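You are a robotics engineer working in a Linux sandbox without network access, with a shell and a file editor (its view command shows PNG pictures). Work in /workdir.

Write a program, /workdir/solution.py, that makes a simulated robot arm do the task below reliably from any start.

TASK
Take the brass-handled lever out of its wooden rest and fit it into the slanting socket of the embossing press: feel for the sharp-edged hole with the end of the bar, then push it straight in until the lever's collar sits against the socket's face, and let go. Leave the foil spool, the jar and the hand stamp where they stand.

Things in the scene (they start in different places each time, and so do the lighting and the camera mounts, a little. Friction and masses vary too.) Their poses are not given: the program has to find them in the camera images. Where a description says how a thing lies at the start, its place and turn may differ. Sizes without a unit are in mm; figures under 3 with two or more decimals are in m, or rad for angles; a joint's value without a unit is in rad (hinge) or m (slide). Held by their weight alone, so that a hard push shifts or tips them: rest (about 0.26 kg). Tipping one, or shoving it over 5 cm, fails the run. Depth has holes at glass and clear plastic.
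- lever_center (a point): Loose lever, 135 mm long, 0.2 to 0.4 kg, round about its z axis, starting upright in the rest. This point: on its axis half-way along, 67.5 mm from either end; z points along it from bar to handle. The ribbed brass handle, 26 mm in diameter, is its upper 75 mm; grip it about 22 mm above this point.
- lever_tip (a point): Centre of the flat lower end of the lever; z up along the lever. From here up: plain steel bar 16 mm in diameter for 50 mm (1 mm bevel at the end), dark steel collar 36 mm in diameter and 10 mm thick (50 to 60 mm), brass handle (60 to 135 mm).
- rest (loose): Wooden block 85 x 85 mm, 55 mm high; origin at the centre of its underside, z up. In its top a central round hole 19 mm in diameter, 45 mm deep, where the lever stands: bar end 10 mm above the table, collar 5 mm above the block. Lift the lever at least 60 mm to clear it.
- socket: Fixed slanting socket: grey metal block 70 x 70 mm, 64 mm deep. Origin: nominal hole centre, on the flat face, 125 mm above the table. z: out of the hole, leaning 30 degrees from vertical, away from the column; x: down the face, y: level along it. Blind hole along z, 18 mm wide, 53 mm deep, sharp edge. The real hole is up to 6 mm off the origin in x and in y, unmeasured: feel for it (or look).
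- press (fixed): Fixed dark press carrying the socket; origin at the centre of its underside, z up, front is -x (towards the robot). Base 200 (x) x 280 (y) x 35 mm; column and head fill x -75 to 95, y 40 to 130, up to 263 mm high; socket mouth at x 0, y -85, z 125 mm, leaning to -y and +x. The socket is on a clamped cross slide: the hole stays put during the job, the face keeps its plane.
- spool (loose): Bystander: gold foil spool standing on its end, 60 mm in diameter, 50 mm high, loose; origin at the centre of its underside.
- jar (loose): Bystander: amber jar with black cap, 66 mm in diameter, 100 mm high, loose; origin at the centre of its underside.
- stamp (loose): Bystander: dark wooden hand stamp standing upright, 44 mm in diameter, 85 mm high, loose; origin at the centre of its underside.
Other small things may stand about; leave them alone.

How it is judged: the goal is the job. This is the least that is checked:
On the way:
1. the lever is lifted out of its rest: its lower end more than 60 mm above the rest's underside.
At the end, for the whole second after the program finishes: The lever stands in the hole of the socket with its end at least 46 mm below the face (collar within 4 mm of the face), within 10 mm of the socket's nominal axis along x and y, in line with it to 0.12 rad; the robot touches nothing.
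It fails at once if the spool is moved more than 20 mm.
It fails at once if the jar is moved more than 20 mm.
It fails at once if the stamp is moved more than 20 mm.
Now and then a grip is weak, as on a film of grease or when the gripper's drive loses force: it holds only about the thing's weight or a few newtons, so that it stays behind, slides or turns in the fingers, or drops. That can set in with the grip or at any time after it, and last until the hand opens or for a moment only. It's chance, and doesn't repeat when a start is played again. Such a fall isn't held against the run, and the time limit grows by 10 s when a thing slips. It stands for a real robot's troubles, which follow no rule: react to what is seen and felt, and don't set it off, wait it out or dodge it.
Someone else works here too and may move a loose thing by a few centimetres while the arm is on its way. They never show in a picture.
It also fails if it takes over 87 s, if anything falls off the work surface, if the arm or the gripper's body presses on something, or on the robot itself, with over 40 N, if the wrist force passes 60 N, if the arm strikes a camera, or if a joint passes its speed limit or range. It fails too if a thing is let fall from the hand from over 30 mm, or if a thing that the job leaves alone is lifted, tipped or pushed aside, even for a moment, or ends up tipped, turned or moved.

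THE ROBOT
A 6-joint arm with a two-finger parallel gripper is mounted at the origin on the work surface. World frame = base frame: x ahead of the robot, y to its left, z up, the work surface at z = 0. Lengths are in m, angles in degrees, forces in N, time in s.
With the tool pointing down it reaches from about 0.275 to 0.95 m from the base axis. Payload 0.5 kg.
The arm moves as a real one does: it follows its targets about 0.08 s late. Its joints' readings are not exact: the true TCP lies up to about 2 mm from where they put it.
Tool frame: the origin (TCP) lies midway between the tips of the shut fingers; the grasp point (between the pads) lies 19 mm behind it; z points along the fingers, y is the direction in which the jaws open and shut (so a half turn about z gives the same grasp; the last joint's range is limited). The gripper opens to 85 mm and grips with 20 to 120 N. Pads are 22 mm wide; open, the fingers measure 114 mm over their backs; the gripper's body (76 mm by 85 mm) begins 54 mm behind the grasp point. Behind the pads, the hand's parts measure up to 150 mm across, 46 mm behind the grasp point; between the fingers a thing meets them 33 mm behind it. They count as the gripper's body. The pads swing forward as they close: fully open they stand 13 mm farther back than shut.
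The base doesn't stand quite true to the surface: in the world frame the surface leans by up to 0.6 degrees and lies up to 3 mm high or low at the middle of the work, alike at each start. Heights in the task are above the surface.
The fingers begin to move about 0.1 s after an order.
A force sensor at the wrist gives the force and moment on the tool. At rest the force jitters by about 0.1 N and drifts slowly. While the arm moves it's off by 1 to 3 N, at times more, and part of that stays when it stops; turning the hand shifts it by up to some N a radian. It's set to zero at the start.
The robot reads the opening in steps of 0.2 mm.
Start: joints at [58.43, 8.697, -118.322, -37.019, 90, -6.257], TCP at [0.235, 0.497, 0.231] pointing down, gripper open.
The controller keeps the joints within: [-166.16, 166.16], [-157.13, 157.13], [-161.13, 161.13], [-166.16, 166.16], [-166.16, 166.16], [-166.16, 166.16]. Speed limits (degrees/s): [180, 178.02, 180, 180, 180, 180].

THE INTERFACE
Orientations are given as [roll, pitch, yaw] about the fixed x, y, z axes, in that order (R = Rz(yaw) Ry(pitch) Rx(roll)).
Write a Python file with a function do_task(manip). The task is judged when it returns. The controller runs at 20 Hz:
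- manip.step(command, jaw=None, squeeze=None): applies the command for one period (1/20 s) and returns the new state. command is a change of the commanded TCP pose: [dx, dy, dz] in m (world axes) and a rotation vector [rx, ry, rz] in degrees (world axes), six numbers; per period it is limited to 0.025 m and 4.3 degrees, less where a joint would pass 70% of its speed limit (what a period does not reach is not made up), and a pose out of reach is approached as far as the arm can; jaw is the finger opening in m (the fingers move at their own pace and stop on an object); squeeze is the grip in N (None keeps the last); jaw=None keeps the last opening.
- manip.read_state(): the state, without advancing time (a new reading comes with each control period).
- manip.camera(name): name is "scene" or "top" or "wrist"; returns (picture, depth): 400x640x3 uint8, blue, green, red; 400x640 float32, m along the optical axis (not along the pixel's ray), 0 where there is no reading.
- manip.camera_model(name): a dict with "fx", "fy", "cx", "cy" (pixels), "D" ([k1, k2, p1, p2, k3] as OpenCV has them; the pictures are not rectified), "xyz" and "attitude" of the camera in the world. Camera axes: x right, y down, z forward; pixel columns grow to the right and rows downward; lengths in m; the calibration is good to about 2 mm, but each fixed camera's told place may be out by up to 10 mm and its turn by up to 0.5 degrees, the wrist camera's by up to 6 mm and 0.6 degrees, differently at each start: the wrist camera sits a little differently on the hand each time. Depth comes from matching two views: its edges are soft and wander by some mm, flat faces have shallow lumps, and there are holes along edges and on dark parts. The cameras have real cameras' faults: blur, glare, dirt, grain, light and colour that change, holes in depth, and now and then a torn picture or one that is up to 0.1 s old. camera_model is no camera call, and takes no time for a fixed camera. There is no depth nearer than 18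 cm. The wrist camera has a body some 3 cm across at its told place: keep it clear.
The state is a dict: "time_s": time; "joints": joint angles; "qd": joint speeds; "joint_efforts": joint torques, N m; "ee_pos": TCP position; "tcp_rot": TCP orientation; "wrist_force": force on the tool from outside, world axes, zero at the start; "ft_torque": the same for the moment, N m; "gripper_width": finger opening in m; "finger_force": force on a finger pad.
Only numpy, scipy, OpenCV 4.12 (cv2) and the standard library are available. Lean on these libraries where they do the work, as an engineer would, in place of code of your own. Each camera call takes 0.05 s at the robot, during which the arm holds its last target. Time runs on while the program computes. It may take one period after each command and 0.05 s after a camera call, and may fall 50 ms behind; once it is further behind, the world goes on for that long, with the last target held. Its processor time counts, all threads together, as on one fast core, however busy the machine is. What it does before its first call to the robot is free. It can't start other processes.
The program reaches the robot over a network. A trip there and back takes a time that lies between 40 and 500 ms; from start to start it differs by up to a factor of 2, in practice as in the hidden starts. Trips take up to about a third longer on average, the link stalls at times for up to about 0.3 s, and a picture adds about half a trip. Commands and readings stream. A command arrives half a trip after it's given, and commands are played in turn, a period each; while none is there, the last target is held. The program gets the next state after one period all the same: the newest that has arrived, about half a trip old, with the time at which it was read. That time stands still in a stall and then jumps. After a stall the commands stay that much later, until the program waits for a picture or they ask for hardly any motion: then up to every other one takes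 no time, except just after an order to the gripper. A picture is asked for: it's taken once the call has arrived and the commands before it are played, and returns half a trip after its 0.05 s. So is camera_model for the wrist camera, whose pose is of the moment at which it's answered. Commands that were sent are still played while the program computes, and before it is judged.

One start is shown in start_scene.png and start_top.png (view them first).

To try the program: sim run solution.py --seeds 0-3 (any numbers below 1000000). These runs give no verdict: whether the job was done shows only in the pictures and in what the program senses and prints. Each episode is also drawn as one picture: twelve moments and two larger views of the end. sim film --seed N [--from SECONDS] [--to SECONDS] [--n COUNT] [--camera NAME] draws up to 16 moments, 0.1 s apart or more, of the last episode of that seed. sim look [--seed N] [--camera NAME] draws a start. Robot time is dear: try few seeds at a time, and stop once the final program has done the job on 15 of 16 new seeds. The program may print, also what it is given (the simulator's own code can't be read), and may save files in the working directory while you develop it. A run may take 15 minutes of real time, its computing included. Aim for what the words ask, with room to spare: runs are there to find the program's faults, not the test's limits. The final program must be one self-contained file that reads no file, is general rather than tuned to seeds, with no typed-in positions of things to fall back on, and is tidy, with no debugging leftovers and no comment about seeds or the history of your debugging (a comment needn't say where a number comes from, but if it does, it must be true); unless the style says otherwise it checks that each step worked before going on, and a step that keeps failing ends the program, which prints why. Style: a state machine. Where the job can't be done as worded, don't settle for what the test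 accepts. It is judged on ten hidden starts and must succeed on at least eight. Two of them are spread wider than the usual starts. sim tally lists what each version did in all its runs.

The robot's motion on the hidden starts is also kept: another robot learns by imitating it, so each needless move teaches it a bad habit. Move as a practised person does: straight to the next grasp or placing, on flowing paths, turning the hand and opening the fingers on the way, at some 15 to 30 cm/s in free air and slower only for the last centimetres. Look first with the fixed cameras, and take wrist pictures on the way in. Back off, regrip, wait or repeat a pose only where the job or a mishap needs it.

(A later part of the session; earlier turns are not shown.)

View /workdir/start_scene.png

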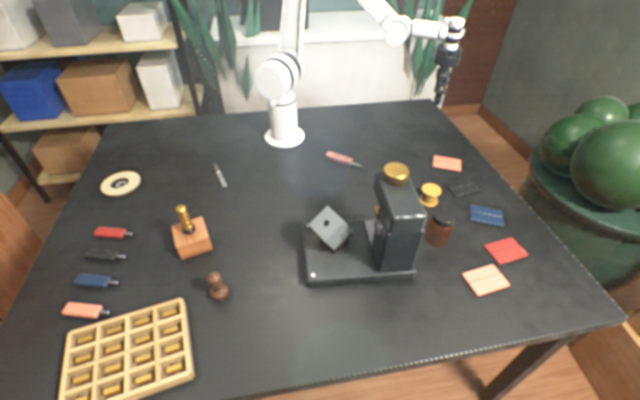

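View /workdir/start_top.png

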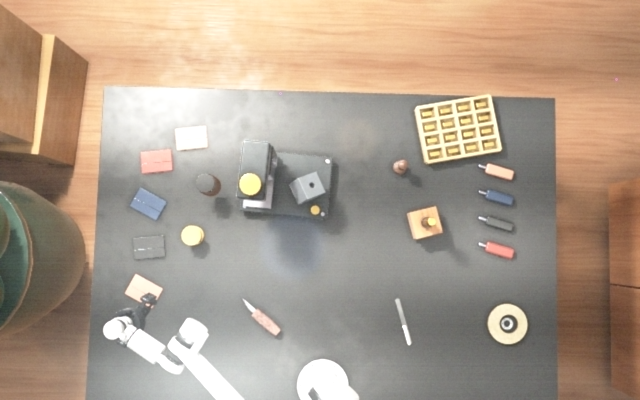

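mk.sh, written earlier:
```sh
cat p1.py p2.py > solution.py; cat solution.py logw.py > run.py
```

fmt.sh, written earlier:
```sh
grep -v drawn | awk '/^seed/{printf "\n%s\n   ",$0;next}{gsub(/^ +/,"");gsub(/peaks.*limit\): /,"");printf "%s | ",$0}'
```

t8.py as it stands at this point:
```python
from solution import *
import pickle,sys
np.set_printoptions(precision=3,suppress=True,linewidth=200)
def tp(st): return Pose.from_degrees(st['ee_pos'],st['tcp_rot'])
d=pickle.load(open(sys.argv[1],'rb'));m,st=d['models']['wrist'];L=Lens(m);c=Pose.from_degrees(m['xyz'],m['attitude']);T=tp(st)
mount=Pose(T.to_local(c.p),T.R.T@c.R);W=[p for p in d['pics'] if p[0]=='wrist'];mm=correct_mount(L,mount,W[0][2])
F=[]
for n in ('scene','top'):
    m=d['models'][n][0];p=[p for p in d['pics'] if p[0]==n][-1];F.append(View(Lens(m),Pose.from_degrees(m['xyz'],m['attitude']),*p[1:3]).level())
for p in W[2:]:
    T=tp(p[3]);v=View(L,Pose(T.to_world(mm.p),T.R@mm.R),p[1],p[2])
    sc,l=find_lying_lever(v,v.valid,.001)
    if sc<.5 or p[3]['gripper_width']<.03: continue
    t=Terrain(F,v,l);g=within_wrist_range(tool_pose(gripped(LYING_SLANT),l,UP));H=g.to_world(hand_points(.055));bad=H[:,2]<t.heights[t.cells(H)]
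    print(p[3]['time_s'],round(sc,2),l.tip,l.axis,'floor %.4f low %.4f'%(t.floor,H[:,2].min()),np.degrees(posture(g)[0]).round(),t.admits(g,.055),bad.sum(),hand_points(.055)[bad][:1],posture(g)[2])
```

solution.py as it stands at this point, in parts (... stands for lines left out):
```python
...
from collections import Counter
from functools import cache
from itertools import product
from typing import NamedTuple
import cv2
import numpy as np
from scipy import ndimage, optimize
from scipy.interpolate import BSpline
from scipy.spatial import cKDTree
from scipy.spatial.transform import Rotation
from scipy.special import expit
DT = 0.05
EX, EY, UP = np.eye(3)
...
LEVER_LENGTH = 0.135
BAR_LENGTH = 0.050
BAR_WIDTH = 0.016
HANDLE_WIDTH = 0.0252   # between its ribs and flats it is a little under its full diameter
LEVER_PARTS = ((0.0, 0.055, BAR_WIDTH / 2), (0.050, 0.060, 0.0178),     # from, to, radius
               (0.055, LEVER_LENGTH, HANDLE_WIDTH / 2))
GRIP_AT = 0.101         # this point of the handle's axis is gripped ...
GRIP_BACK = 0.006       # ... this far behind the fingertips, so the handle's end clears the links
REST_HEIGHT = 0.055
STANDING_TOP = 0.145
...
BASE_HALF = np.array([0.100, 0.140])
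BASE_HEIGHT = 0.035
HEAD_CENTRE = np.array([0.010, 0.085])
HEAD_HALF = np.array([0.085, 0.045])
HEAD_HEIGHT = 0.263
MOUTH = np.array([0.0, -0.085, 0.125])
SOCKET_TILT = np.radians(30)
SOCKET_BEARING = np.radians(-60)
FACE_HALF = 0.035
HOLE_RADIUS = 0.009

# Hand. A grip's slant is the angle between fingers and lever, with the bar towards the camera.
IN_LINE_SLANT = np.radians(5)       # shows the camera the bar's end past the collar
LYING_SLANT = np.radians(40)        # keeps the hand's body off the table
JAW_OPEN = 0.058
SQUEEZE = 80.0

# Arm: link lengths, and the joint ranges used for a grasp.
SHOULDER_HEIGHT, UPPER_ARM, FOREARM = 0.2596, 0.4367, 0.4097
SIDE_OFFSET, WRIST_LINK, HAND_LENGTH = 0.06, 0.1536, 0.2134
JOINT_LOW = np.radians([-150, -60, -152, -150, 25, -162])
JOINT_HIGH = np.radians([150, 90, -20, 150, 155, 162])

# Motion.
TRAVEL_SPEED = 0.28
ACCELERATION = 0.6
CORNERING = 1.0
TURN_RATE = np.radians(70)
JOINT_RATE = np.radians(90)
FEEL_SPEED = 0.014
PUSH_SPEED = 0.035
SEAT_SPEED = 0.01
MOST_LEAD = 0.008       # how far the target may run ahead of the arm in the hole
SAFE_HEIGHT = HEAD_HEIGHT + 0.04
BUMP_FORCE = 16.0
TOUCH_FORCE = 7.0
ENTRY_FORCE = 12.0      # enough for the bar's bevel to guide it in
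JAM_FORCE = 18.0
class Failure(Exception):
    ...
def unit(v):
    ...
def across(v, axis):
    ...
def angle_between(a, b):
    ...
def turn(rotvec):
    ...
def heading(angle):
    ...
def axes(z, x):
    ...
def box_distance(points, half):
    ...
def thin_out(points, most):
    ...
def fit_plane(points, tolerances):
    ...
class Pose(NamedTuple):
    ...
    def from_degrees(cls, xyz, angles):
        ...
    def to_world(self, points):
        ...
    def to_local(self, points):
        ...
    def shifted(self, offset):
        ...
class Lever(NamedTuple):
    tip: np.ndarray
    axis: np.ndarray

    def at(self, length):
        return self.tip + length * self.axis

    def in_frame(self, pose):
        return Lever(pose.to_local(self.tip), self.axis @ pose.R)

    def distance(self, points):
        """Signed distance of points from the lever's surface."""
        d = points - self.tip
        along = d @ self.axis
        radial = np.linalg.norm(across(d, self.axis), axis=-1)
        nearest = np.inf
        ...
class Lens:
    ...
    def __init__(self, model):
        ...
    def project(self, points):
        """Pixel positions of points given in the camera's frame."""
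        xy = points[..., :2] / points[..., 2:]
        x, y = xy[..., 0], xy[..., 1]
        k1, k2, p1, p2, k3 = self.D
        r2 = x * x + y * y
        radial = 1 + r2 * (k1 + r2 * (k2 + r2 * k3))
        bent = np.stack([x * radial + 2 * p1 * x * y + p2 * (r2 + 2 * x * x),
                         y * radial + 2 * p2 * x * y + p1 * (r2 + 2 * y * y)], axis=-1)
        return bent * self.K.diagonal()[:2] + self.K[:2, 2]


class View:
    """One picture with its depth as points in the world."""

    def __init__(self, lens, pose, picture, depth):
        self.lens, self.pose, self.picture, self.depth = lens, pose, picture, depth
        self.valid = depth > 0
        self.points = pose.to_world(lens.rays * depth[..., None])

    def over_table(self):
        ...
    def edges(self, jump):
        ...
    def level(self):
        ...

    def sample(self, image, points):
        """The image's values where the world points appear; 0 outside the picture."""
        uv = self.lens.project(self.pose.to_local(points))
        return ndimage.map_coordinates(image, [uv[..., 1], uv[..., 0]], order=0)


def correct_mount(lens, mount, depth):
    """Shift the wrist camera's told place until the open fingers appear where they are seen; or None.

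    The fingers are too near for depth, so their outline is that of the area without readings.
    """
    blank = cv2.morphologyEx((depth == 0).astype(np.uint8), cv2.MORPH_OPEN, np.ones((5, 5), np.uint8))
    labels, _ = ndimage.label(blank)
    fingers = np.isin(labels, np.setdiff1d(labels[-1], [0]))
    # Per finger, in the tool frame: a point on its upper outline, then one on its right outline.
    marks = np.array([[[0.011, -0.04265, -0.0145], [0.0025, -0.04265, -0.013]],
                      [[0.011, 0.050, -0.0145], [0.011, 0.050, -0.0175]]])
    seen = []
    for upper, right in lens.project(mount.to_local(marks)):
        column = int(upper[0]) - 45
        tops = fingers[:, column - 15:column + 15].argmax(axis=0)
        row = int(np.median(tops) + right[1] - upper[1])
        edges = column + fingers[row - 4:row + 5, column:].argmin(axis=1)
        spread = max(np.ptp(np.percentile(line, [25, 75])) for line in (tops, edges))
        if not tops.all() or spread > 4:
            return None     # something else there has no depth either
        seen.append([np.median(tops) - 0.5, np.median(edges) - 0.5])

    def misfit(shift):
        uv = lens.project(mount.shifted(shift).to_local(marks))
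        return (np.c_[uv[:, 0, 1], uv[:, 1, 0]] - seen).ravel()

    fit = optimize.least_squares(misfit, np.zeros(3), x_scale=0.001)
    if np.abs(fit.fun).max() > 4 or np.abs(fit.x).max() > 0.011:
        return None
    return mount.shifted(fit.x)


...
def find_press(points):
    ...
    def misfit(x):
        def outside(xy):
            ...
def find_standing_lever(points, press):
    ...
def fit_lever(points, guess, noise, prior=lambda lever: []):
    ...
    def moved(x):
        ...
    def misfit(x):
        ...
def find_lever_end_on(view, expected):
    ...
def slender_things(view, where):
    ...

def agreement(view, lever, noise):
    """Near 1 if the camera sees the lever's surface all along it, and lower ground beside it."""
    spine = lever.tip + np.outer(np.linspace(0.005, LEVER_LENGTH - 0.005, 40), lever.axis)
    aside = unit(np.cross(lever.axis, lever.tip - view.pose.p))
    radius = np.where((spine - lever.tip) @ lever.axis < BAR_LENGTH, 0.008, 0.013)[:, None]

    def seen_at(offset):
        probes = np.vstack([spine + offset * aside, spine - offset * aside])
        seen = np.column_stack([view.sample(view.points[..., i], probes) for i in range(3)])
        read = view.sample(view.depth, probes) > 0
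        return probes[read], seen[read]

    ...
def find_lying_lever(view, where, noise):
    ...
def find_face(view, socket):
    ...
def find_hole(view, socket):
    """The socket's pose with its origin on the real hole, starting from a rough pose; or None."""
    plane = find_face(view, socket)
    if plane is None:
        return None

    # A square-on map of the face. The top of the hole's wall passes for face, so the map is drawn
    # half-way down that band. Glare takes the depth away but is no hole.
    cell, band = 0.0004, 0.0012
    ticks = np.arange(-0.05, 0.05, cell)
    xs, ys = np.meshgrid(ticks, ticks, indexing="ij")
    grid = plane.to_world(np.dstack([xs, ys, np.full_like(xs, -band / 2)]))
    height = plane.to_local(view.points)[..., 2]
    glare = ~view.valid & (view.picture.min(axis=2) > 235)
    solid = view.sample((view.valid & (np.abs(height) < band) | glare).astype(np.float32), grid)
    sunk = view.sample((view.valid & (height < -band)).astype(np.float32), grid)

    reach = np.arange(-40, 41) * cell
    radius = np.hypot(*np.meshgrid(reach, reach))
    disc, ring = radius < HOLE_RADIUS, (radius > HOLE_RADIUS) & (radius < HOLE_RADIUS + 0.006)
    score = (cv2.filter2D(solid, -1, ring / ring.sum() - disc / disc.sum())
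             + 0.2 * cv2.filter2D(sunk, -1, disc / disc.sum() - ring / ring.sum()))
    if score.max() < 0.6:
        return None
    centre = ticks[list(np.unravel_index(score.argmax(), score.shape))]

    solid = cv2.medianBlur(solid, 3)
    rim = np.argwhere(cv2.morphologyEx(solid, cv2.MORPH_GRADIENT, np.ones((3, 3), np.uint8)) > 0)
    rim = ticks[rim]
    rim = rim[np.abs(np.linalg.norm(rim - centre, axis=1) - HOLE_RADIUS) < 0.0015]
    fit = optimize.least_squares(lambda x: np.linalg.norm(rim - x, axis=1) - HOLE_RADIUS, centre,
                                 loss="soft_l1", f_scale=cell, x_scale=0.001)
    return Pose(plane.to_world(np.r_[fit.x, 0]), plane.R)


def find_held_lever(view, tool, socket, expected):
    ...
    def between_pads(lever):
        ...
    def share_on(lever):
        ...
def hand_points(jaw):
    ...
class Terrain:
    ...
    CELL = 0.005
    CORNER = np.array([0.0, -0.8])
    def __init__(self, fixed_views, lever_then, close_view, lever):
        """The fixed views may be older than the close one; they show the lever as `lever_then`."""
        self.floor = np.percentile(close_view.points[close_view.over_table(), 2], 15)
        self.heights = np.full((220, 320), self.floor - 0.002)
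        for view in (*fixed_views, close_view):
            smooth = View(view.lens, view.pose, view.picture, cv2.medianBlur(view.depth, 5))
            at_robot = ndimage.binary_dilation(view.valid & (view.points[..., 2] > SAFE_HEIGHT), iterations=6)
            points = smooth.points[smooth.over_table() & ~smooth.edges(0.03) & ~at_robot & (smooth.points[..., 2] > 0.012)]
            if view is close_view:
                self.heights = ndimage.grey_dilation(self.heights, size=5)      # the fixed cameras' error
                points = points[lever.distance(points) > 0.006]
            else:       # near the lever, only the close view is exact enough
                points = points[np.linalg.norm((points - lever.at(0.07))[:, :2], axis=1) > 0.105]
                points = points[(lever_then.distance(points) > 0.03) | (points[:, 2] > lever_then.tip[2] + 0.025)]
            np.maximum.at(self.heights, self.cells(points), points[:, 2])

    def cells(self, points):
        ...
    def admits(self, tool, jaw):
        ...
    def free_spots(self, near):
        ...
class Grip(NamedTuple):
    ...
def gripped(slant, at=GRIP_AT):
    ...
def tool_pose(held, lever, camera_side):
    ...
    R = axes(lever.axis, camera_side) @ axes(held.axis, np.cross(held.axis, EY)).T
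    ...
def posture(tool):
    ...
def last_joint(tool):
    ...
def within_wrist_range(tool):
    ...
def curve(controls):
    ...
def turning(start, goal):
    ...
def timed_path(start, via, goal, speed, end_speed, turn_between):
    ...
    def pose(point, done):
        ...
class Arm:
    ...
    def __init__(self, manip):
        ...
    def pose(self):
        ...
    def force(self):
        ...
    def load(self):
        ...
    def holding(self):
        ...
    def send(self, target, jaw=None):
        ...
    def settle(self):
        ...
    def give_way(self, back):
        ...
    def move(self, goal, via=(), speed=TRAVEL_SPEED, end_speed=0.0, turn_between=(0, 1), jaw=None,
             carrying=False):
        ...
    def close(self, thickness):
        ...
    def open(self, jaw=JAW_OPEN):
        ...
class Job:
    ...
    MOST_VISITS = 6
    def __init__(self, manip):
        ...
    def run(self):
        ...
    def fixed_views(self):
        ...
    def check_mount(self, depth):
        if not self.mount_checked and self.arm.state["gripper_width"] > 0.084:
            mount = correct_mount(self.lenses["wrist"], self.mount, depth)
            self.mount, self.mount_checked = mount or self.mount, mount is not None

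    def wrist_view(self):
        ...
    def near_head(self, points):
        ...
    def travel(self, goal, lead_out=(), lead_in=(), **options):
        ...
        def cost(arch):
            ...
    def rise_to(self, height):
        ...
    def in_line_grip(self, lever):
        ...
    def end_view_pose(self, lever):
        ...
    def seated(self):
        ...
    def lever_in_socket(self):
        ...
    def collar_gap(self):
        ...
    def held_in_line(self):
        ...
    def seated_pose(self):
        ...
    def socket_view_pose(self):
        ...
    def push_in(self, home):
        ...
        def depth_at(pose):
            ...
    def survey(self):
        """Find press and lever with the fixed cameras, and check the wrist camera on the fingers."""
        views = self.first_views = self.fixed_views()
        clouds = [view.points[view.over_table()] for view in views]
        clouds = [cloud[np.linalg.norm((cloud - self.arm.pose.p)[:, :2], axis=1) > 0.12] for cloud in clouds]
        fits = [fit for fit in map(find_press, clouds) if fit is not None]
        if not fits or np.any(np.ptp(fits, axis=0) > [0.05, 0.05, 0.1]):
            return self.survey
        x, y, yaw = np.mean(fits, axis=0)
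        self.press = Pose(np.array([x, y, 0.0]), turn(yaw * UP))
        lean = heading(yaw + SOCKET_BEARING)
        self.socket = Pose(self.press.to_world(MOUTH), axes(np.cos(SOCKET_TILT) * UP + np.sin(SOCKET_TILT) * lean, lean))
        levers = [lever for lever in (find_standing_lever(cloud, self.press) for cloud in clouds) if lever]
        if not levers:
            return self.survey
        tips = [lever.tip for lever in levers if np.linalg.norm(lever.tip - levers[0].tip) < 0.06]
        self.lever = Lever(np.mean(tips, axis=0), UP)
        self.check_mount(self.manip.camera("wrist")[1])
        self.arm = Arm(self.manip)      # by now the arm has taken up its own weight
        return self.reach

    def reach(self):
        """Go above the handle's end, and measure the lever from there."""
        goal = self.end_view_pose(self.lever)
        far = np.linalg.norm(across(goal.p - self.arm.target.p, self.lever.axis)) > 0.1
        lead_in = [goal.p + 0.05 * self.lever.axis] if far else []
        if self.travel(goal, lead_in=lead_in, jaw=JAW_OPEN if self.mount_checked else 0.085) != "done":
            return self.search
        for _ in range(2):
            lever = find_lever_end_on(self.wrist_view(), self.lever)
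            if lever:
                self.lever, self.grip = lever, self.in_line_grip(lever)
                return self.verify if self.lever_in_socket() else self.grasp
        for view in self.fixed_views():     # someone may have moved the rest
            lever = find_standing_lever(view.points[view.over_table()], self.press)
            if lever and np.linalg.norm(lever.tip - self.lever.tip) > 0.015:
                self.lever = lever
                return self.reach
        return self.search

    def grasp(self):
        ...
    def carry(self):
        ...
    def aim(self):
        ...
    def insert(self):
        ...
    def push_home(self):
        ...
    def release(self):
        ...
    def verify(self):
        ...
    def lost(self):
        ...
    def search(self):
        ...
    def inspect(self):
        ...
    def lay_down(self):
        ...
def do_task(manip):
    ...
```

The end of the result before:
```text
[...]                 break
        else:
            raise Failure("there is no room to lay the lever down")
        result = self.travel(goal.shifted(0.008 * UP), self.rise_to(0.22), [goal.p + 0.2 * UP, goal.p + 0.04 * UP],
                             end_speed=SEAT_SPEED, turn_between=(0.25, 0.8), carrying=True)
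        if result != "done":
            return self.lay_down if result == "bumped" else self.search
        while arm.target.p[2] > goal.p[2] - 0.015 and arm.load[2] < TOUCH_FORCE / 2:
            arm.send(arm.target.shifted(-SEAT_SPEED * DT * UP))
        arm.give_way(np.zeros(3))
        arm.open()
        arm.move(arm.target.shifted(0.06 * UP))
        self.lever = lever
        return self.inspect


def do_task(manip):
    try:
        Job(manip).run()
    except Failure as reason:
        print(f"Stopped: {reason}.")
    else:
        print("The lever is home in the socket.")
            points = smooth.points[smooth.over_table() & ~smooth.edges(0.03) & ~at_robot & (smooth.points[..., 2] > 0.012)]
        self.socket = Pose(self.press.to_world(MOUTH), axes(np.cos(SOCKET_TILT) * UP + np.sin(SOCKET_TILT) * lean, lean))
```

```bash
cd /workdir; python3 - <<'E'
def rep(s,a,b):
    assert a in s,a
    return s.replace(a,b)
s=open('p1.py').read()
s=rep(s,"FACE_HALF = 0.035\n","")
s=rep(s,"SOCKET_BEARING = np.radians(-60)\n","SOCKET_BEARING = np.radians(-60)    # the way the socket leans, from the press's x axis\n")
s=rep(s,'''    def in_frame(self, pose):
        return Lever(pose.to_local(self.tip), self.axis @ pose.R)

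''','')
a=s.index("        xy = points[..., :2] / points");b=s.index("\n\nclass View")
s=s[:a]+'''        pixels = cv2.projectPoints(points.reshape(-1, 3), np.zeros(3), np.zeros(3), self.K, self.D)[0]
        return pixels.reshape(*points.shape[:-1], 2)
'''+s[b:]
a=s.index('        """The image\'s values where');b=s.index("\n\ndef correct_mount")
s=s[:a]+'''        """The image's values where a grid of world points appears; 0 outside the picture."""
        pixels = self.lens.project(self.pose.to_local(points)).astype(np.float32)
        return cv2.remap(image.astype(np.float32), pixels, None, cv2.INTER_NEAREST)
'''+s[b:]
a=s.index("    def seen_at(");b=s.index("    _, body =")
s=s[:a]+'''    readings = np.dstack([view.points, view.valid])

    def seen_at(offset):
        probes = np.stack([spine + offset * aside, spine - offset * aside])
        seen = view.sample(readings, probes)
        read = seen[..., 3] > 0
        return probes[read], seen[read, :3]

'''+s[b:]
s=rep(s,"[:, None]\n\n    readings","[:, None]\n    readings")
s=rep(s,"readings = np.dstack([view.points, view.valid])","readings = np.dstack([view.points, view.valid]).astype(np.float32)")
s=rep(s,"cv2.remap(image.astype(np.float32), pixels","cv2.remap(np.asarray(image, np.float32), pixels")
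s=rep(s,'''    solid = view.sample((view.valid & (np.abs(height) < band) | glare).astype(np.float32), grid)
    sunk = view.sample((view.valid & (height < -band)).astype(np.float32), grid)
''','''    kinds = np.dstack([view.valid & (np.abs(height) < band) | glare, view.valid & (height < -band)])
    solid, sunk = cv2.split(view.sample(kinds, grid))
''')
s=rep(s,'''HOLE_RADIUS) < 0.0015]
''','''HOLE_RADIUS) < 0.0015]
    if len(rim) < 100:
        return None
''')
s=rep(s,"# Arm: link lengths, and the joint ranges used for a grasp.","# Arm: link lengths (fitted to its joint and TCP readings), and the joint ranges used for a grasp.")
open('p1.py','w').write(s)
s=open('p2.py').read()
s=rep(s,'''            points = smooth.points[smooth.over_table() & ~smooth.edges(0.03) & ~at_robot & (smooth.points[..., 2] > 0.012)]
''','''            points = smooth.points[smooth.over_table() & ~smooth.edges(0.03) & ~at_robot]
            points = points[points[:, 2] > 0.012]
''')
s=rep(s,'''        self.socket = Pose(self.press.to_world(MOUTH), axes(np.cos(SOCKET_TILT) * UP + np.sin(SOCKET_TILT) * lean, lean))
''','''        normal = np.cos(SOCKET_TILT) * UP + np.sin(SOCKET_TILT) * lean
        self.socket = Pose(self.press.to_world(MOUTH), axes(normal, lean))
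''')
s=rep(s,"else 0.085) !=","else JAW_WIDEST) !=").replace('["gripper_width"] > 0.084','["gripper_width"] > JAW_WIDEST - 0.001')
open('p2.py','w').write(s)
s=open('p1.py').read()
s=rep(s,"JAW_OPEN = 0.058\n","JAW_OPEN = 0.058\nJAW_WIDEST = 0.085\n")
open('p1.py','w').write(s)
E
sh mk.sh; awk 'length>120' solution.py; time python3 t6.py data/r186* data/r189* | cut -c1-100; python3 t8.py data/r18909032.pkl 2>&1 | cut -c1-80 | head -3; sed -i 's/Terrain(F,v,l)/Terrain(F,l,v,l)/' t8.py;  python3 t8.py data/r18909032.pkl | cut -c1-100
```

```bash
cd /workdir; sim run solution.py --seeds 100-107 | sh fmt.sh
```

```text
data/r18664750.pkl [-1.6  1.2  3.9] tip [ 7.7 -0.7 94.7] ax [4.5 0.4] piv [ 0.2  0.0 -0.0] 998 bar 0
data/r18664961.pkl [3.5 4.9 0.1] tip [ 7.0  0.3 95.8] ax [ 4.1 -0.2] piv [ 0.3 -0.0 -0.0] 2118 bar 0
data/r18666390.pkl [-0.2  6.4  3.4] tip [ 7.4 -0.2 96.3] ax [4.2 0.1] piv [ 0.1 -0.0 -0.0] 2071 bar 
data/r18680625.pkl [-4.0  5.7 -2.4] tip [ 7.5  0.0 95.5] ax [ 4.2 -0.0] piv [-0.1 -0.0  0.0] 2105 ba
data/r18903024.pkl [0.1 1.6 2.1] tip [ 7.6 -0.9 94.8] ax [4.4 0.5] piv [ 0.2 -0.0 -0.0] 1725 bar 0.1
data/r18909032.pkl [ 4.0  0.8 -2.6] tip [64.1 -1.4 72.2] ax [39.4  0.8] piv [ 0.1 -0.0 -0.1] 2392 ba
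data/r18909271.pkl [-2.4 -3.4 -0.3] tip [64.6 -2.2 73.5] ax [39.1  1.2] piv [ 0.1  0.0 -0.0] 2114 ba
data/r18919383.pkl [-1.7  3.6 -3.4] tip [58.1  0.7 74.0] ax [36.1 -0.4] piv [ 0.2  0.0 -0.1] 2218 ba
Traceback (most recent call last):
  File "/workdir/t8.py", line 14, in <module>
    t=Terrain(F,v,l);g=within_wrist_range(tool_pose(gripped(LYING_SLANT),l,UP));
12.2583 0.96 [ 0.48  -0.272  0.02 ] [ 0.681  0.731 -0.043] floor -0.0016 low 0.0049 [ -12.   45. -10
12.5333 0.95 [ 0.48  -0.272  0.02 ] [ 0.677  0.734 -0.044] floor -0.0018 low 0.0046 [ -12.   45. -10
24.325 0.96 [ 0.358 -0.167  0.02 ] [-0.561 -0.825 -0.072] floor -0.0036 low 0.0015 [ -70.   32. -136
24.6083 0.97 [ 0.358 -0.168  0.02 ] [-0.562 -0.824 -0.073] floor -0.0037 low 0.0013 [ -70.   32. -13

real	0m2.435s
user	0m7.130s
sys	0m0.239s
```

```text

seed 100: ran (15.92 s, 0.23 s of it while the program computed)
   {'wrist_N': 14.03, 'joint_speed': 0.25} | printed: | 0.0 s  survey | 0.6 s  reach | 4.6 s  grasp | 6.0 s  carry | 8.1 s  aim | 8.5 s  insert | the bar stops 0.4 mm below the face | the bar stops 49.9 mm below the face | 13.1 s  release | 14.2 s  verify | the collar is 0.5 mm from the face | The lever is home in the socket. | 
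seed 101: ran (17.69 s, 0.23 s of it while the program computed)
   {'wrist_N': 11.87, 'joint_speed': 0.49} | printed: | 0.1 s  survey | 0.7 s  reach | 4.6 s  grasp | 6.0 s  carry | 6.8 s  lost | 6.8 s  reach | 7.7 s  grasp | 9.2 s  carry | 10.7 s  aim | 11.3 s  insert | the bar stops 49.7 mm below the face | 14.7 s  release | 15.9 s  verify | the collar is 0.6 mm from the face | The lever is home in the socket. | 
seed 102: ran (14.8 s, 0.23 s of it while the program computed)
   {'wrist_N': 12.79, 'joint_speed': 0.31} | printed: | 0.0 s  survey | 0.6 s  reach | 4.6 s  grasp | 6.0 s  carry | 7.8 s  aim | 8.3 s  insert | the bar stops 50.1 mm below the face | 11.7 s  release | 12.9 s  verify | the collar is 0.4 mm from the face | The lever is home in the socket. | 
seed 103: ran (14.89 s, 0.17 s of it while the program computed)
   {'wrist_N': 14.51, 'joint_speed': 0.49} | printed: | 0.0 s  survey | 0.6 s  reach | 4.8 s  grasp | 6.3 s  carry | 8.0 s  aim | 8.6 s  insert | the bar stops 49.4 mm below the face | 11.9 s  release | 13.2 s  verify | the collar is 0.7 mm from the face | The lever is home in the socket. | 
seed 104: ran (14.59 s, 0.16 s of it while the program computed)
   {'wrist_N': 9.71, 'joint_speed': 0.28} | printed: | 0.0 s  survey | 0.5 s  reach | 4.6 s  grasp | 6.0 s  carry | 8.0 s  aim | 8.4 s  insert | the bar stops 50.0 mm below the face | 11.8 s  release | 12.9 s  verify | the collar is 0.8 mm from the face | The lever is home in the socket. | 
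seed 105: ran (14.68 s, 0.19 s of it while the program computed)
   {'wrist_N': 9.75, 'joint_speed': 0.36} | printed: | 0.0 s  survey | 0.5 s  reach | 4.5 s  grasp | 5.9 s  carry | 7.8 s  aim | 8.1 s  insert | the bar stops 49.8 mm below the face | 11.6 s  release | 12.9 s  verify | the collar is 0.5 mm from the face | The lever is home in the socket. | 
seed 106: ran (15.4 s, 0.19 s of it while the program computed)
   {'wrist_N': 10.25, 'joint_speed': 0.27} | printed: | 0.0 s  survey | 0.5 s  reach | 4.8 s  grasp | 6.2 s  carry | 8.7 s  aim | 9.1 s  insert | the bar stops 49.6 mm below the face | 12.5 s  release | 13.7 s  verify | the collar is 0.6 mm from the face | The lever is home in the socket. | 
seed 107: ran (14.66 s, 0.23 s of it while the program computed)
   {'wrist_N': 9.58, 'joint_speed': 0.35} | printed: | 0.1 s  survey | 0.6 s  reach | 4.8 s  grasp | 6.2 s  carry | 8.2 s  aim | 8.5 s  insert | the bar stops 49.7 mm below the face | 11.9 s  release | 13.0 s  verify | the collar is 0.9 mm from the face | The lever is home in the socket. | 8 run |
```

```bash
cd /workdir; cat > t9.py <<'E'
from solution import *
import pickle,sys
np.set_printoptions(precision=1,suppress=True,linewidth=220,floatmode='fixed',sign=' ')
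def tp(st): return Pose.from_degrees(st['ee_pos'],st['tcp_rot'])
for f in sys.argv[1:]:
    d=pickle.load(open(f,'rb'));m,st=d['models']['wrist'];L=Lens(m);c=Pose.from_degrees(m['xyz'],m['attitude']);T=tp(st)
    mount=Pose(T.to_local(c.p),T.R.T@c.R);W=[p for p in d['pics'] if p[0]=='wrist'];mm=correct_mount(L,mount,W[0][2])
    m=d['models']['top'][0];v=View(Lens(m),Pose.from_degrees(m['xyz'],m['attitude']),*d['pics'][1][1:3]).level()
    P=v.points[v.over_table()];x=find_press(P);pr=Pose(np.r_[x[:2],0],turn(x[2]*UP))
    h=heading(x[2]+SOCKET_BEARING);S=Pose(pr.to_world(MOUTH),axes(h*.5+UP*.866025,h))
    p=[p for p in W if 0.02<p[3]['gripper_width']<.03][0]
    T=tp(p[3]);v=View(L,Pose(T.to_world(mm.p),T.R@mm.R),p[1],p[2]);H=find_hole(v,S)
    sl=angle_between(-T.R[:,2],S.R[:,2])>.4
    l=find_held_lever(v,T,H,gripped(LYING_SLANT if sl else IN_LINE_SLANT))
    # silhouette: topmost pixel nearer than face in the columns about the tip
    u0,v0=L.project(mm.to_local(l.tip)).astype(int);near=v.valid&(H.to_local(v.points)[...,2]>.025);out=[]
    for u in range(u0-6,u0+7):
        r=v0-30+near[v0-30:v0+10,u].argmax();ray=(L.rays[r,u]+L.rays[r-1,u])/2
        q=mm.to_world(ray*np.linspace(.15,.3,1500)[:,None]);s=(q-l.tip)@l.axis;k=np.abs(s-.001).argmin();out.append(np.linalg.norm(across(q[k]-l.tip,l.axis))-.008)
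    S2=[s[3] for s in d['steps'][p[4]:]];n=[i for i,s in enumerate(S2) if s['gripper_width']>.027][0]
    TT=np.array([H.to_local(tp(s).to_world(l.tip)) for s in S2[:n]]);F=np.array([(s['wrist_force']-p[3]['wrist_force'])@H.R for s in S2[:n]])
    at=lambda z:np.argmax(TT[:,2]<z)
    print(f[5:],'S' if sl else ' ','sil %.2f'%(np.median(out)*1e3),'lat',*[TT[at(z),:2]*1e3 for z in (.01,.004,.001,-.01,-.04)],'F',*[F[at(a):at(b),:].mean(0) for a,b in ((.006,.001),(-.002,-.015),(-.03,-.045))])
E
python3 t9.py data/r1790* data/r1791* data/r1837[346]* data/r1839* data/r184* data/r186* data/r189* data/r182* 2>&1 | grep -v -i warn
```

```text
r17906190.pkl   sil -0.17 lat [-0.1  0.2] [ 0.0  0.2] [-0.1  0.0] [-0.1  0.1] [-0.1 -0.2] F [-0.2 -0.2 -0.2] [-0.3 -0.2 -0.3] [-0.3 -0.3 -0.5]
r17906191.pkl   sil -0.58 lat [-1.6  0.2] [-1.1  0.9] [-1.1  0.8] [-1.0  0.7] [-1.1  0.7] F [ 0.0 -0.0  0.1] [ 0.7 -0.6  0.0] [ 1.1 -0.8 -0.0]
r17906580.pkl   sil -0.42 lat [-1.2  0.2] [-0.8  0.9] [-0.9  0.6] [-0.7  0.4] [-0.8  0.4] F [ 0.3  0.2  0.3] [ 0.5 -0.4  0.5] [ 1.6 -0.9  0.7]
r17919717.pkl   sil -0.60 lat [-0.6  2.4] [-0.5  1.3] [-0.4  0.7] [-0.3  0.4] [-0.4  0.3] F [-0.0 -0.0  0.2] [ 0.3 -0.5  0.3] [ 0.3 -0.7  0.1]
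r18373991.pkl   sil -0.48 lat [-0.8 -0.5] [-0.8 -0.4] [-0.4  0.1] [-0.2 -0.3] [-0.3 -0.3] F [-0.0  0.2  0.2] [ 0.4 -0.4  0.2] [ 1.6 -1.7  0.2]
r18376024.pkl   sil -0.31 lat [-0.4 -0.3] [-0.5 -0.8] [-0.2 -0.3] [-0.2 -0.2] [-0.4 -0.5] F [ 0.3 -0.3 -0.5] [-0.1  0.1  0.0] [-0.5 -0.7 -0.1]
r18395807.pkl   sil -0.23 lat [-0.8 -0.2] [-0.8  0.4] [-0.8  0.1] [-0.8  0.1] [-1.0 -0.0] F [ 0.4  0.3  0.0] [ 0.5 -0.1  0.1] [ 0.3 -0.1 -0.1]
r18396607.pkl   sil -0.32 lat [-0.2 -0.8] [-0.3 -0.8] [-0.2 -0.3] [-0.1 -0.6] [ 0.0 -1.0] F [ 0.3  0.4  0.4] [ 0.3 -0.1  0.3] [ 0.1 -1.4  1.0]
r18396826.pkl   sil -0.41 lat [-0.9 -0.1] [-1.1  0.5] [-0.9  0.2] [-0.7 -0.2] [-0.8 -0.1] F [-0.5 -0.1  0.3] [-0.1 -1.0  0.4] [ 0.5 -2.0  0.7]
r18410933.pkl   sil -0.01 lat [-0.2 -0.4] [-0.1  0.0] [-0.0  0.1] [-0.0 -0.1] [-0.1 -0.2] F [-0.3 -0.6  0.3] [ 0.1 -0.4  0.2] [ 0.1 -0.5  0.3]
r18417877.pkl   sil 0.19 lat [-1.1  0.2] [-0.8  0.7] [-0.8  0.5] [-0.7  0.3] [-0.8  0.3] F [ 0.1  0.5  0.3] [ 0.4 -0.2  0.5] [ 0.6 -0.7  0.3]
r18418001.pkl   sil 0.20 lat [-0.7 -0.4] [-0.3  0.3] [-0.2  0.0] [-0.2 -0.0] [-0.3 -0.2] F [-0.5  0.4 -0.0] [-0.1  0.2 -0.1] [-0.3 -0.2 -0.2]
r18418747.pkl   sil 0.18 lat [ 0.1 -0.6] [-0.1 -1.1] [ 0.4 -0.3] [ 0.2 -0.4] [-0.2 -0.5] F [ 0.5 -0.3 -0.3] [ 0.5 -0.7 -0.1] [ 2.3 -2.8  0.8]
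r18431130.pkl   sil -0.58 lat [-0.9  0.1] [-0.7  0.5] [-0.7  0.3] [-0.7  0.3] [-0.7  0.2] F [ 0.4  0.5  0.1] [ 0.2  0.3  0.2] [ 0.2  0.3  0.1]
r18664750.pkl   sil 0.14 lat [-0.1  0.2] [-0.2  0.0] [-0.1  0.6] [-0.1  0.3] [-0.1  0.2] F [ 0.6  0.2 -0.3] [ 0.5  0.1  0.0] [ 0.3 -0.1 -0.2]
r18664961.pkl   sil 0.00 lat [-0.5  0.0] [-0.4 -0.0] [-0.1  0.3] [-0.1  0.1] [-0.2  0.1] F [ 0.4 -0.2 -0.5] [ 0.5 -0.3  0.1] [ 1.0 -1.2  0.2]
r18666390.pkl   sil -0.22 lat [-0.8 -0.3] [-0.1  0.7] [-0.2  0.3] [-0.2  0.4] [-0.3  0.3] F [ 0.7 -0.0  0.0] [ 0.7 -0.3  0.1] [ 0.7  0.2 -0.5]
r18680625.pkl   sil -0.71 lat [-0.6  0.1] [-0.3  0.5] [-0.2  0.4] [-0.1  0.2] [-0.1  0.2] F [ 0.3 -0.1  0.1] [ 0.3 -0.3  0.2] [ 0.4 -0.6  0.3]
r18903024.pkl   sil -0.09 lat [-0.6  0.1] [-0.5  0.1] [-0.2  0.3] [-0.2  0.2] [-0.2  0.2] F [ 0.3 -0.5 -0.0] [ 0.3 -0.4 -0.0] [ 0.1 -0.5 -0.0]
r18909032.pkl S sil 0.04 lat [ 0.8 -1.9] [ 0.4 -1.4] [ 0.1  0.1] [-0.1  0.1] [-0.2  0.1] F [-0.1  0.2  0.2] [ 0.3 -0.2  0.2] [ 0.3 -0.4  0.5]
r18909271.pkl S sil -0.10 lat [ 1.6 -1.1] [ 1.3 -1.4] [ 0.3  0.0] [-0.2  0.2] [-0.4  0.1] F [-0.2 -0.3 -0.4] [-0.2 -0.2  0.0] [-0.8 -0.7  0.1]
r18919383.pkl S sil 0.22 lat [ 1.9  0.1] [ 1.2 -0.3] [ 0.0  0.5] [-0.7 -2.0] [-1.2 -1.9] F [ 0.2 -0.0  0.2] [-0.0 -0.7  3.7] [ 4.6  2.6  1.5]
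r18264618.pkl S sil 0.69 lat [ 1.7 -1.3] [ 0.8 -0.3] [ 0.1  0.4] [-0.2  0.3] [-0.2  0.3] F [-0.1  0.3  0.1] [ 0.5 -0.4  0.2] [ 1.5 -1.0  0.2]
r18265293.pkl S sil -0.39 lat [ 1.4 -0.5] [ 0.2  0.6] [-0.2  0.4] [-0.4  0.2] [-0.5  0.3] F [-0.5  0.1  0.2] [ 0.0 -0.6  0.5] [ 0.5 -0.7  0.5]
r18273994.pkl S sil -0.56 lat [ 1.6 -0.6] [ 0.1  0.7] [-0.5  0.8] [-0.3  0.1] [-0.2  0.0] F [ 1.1  0.6  0.2] [ 1.3 -0.3  0.3] [ 1.1 -1.5  0.1]
r18274912.pkl S sil 0.24 lat [ 1.1 -0.4] [ 0.6  0.8] [ 0.3  0.7] [-1.2 -1.7] [-1.5 -1.9] F [-0.4 -0.5 -0.5] [ 0.4 -0.2  0.2] [ 1.1  0.1  0.2]
```

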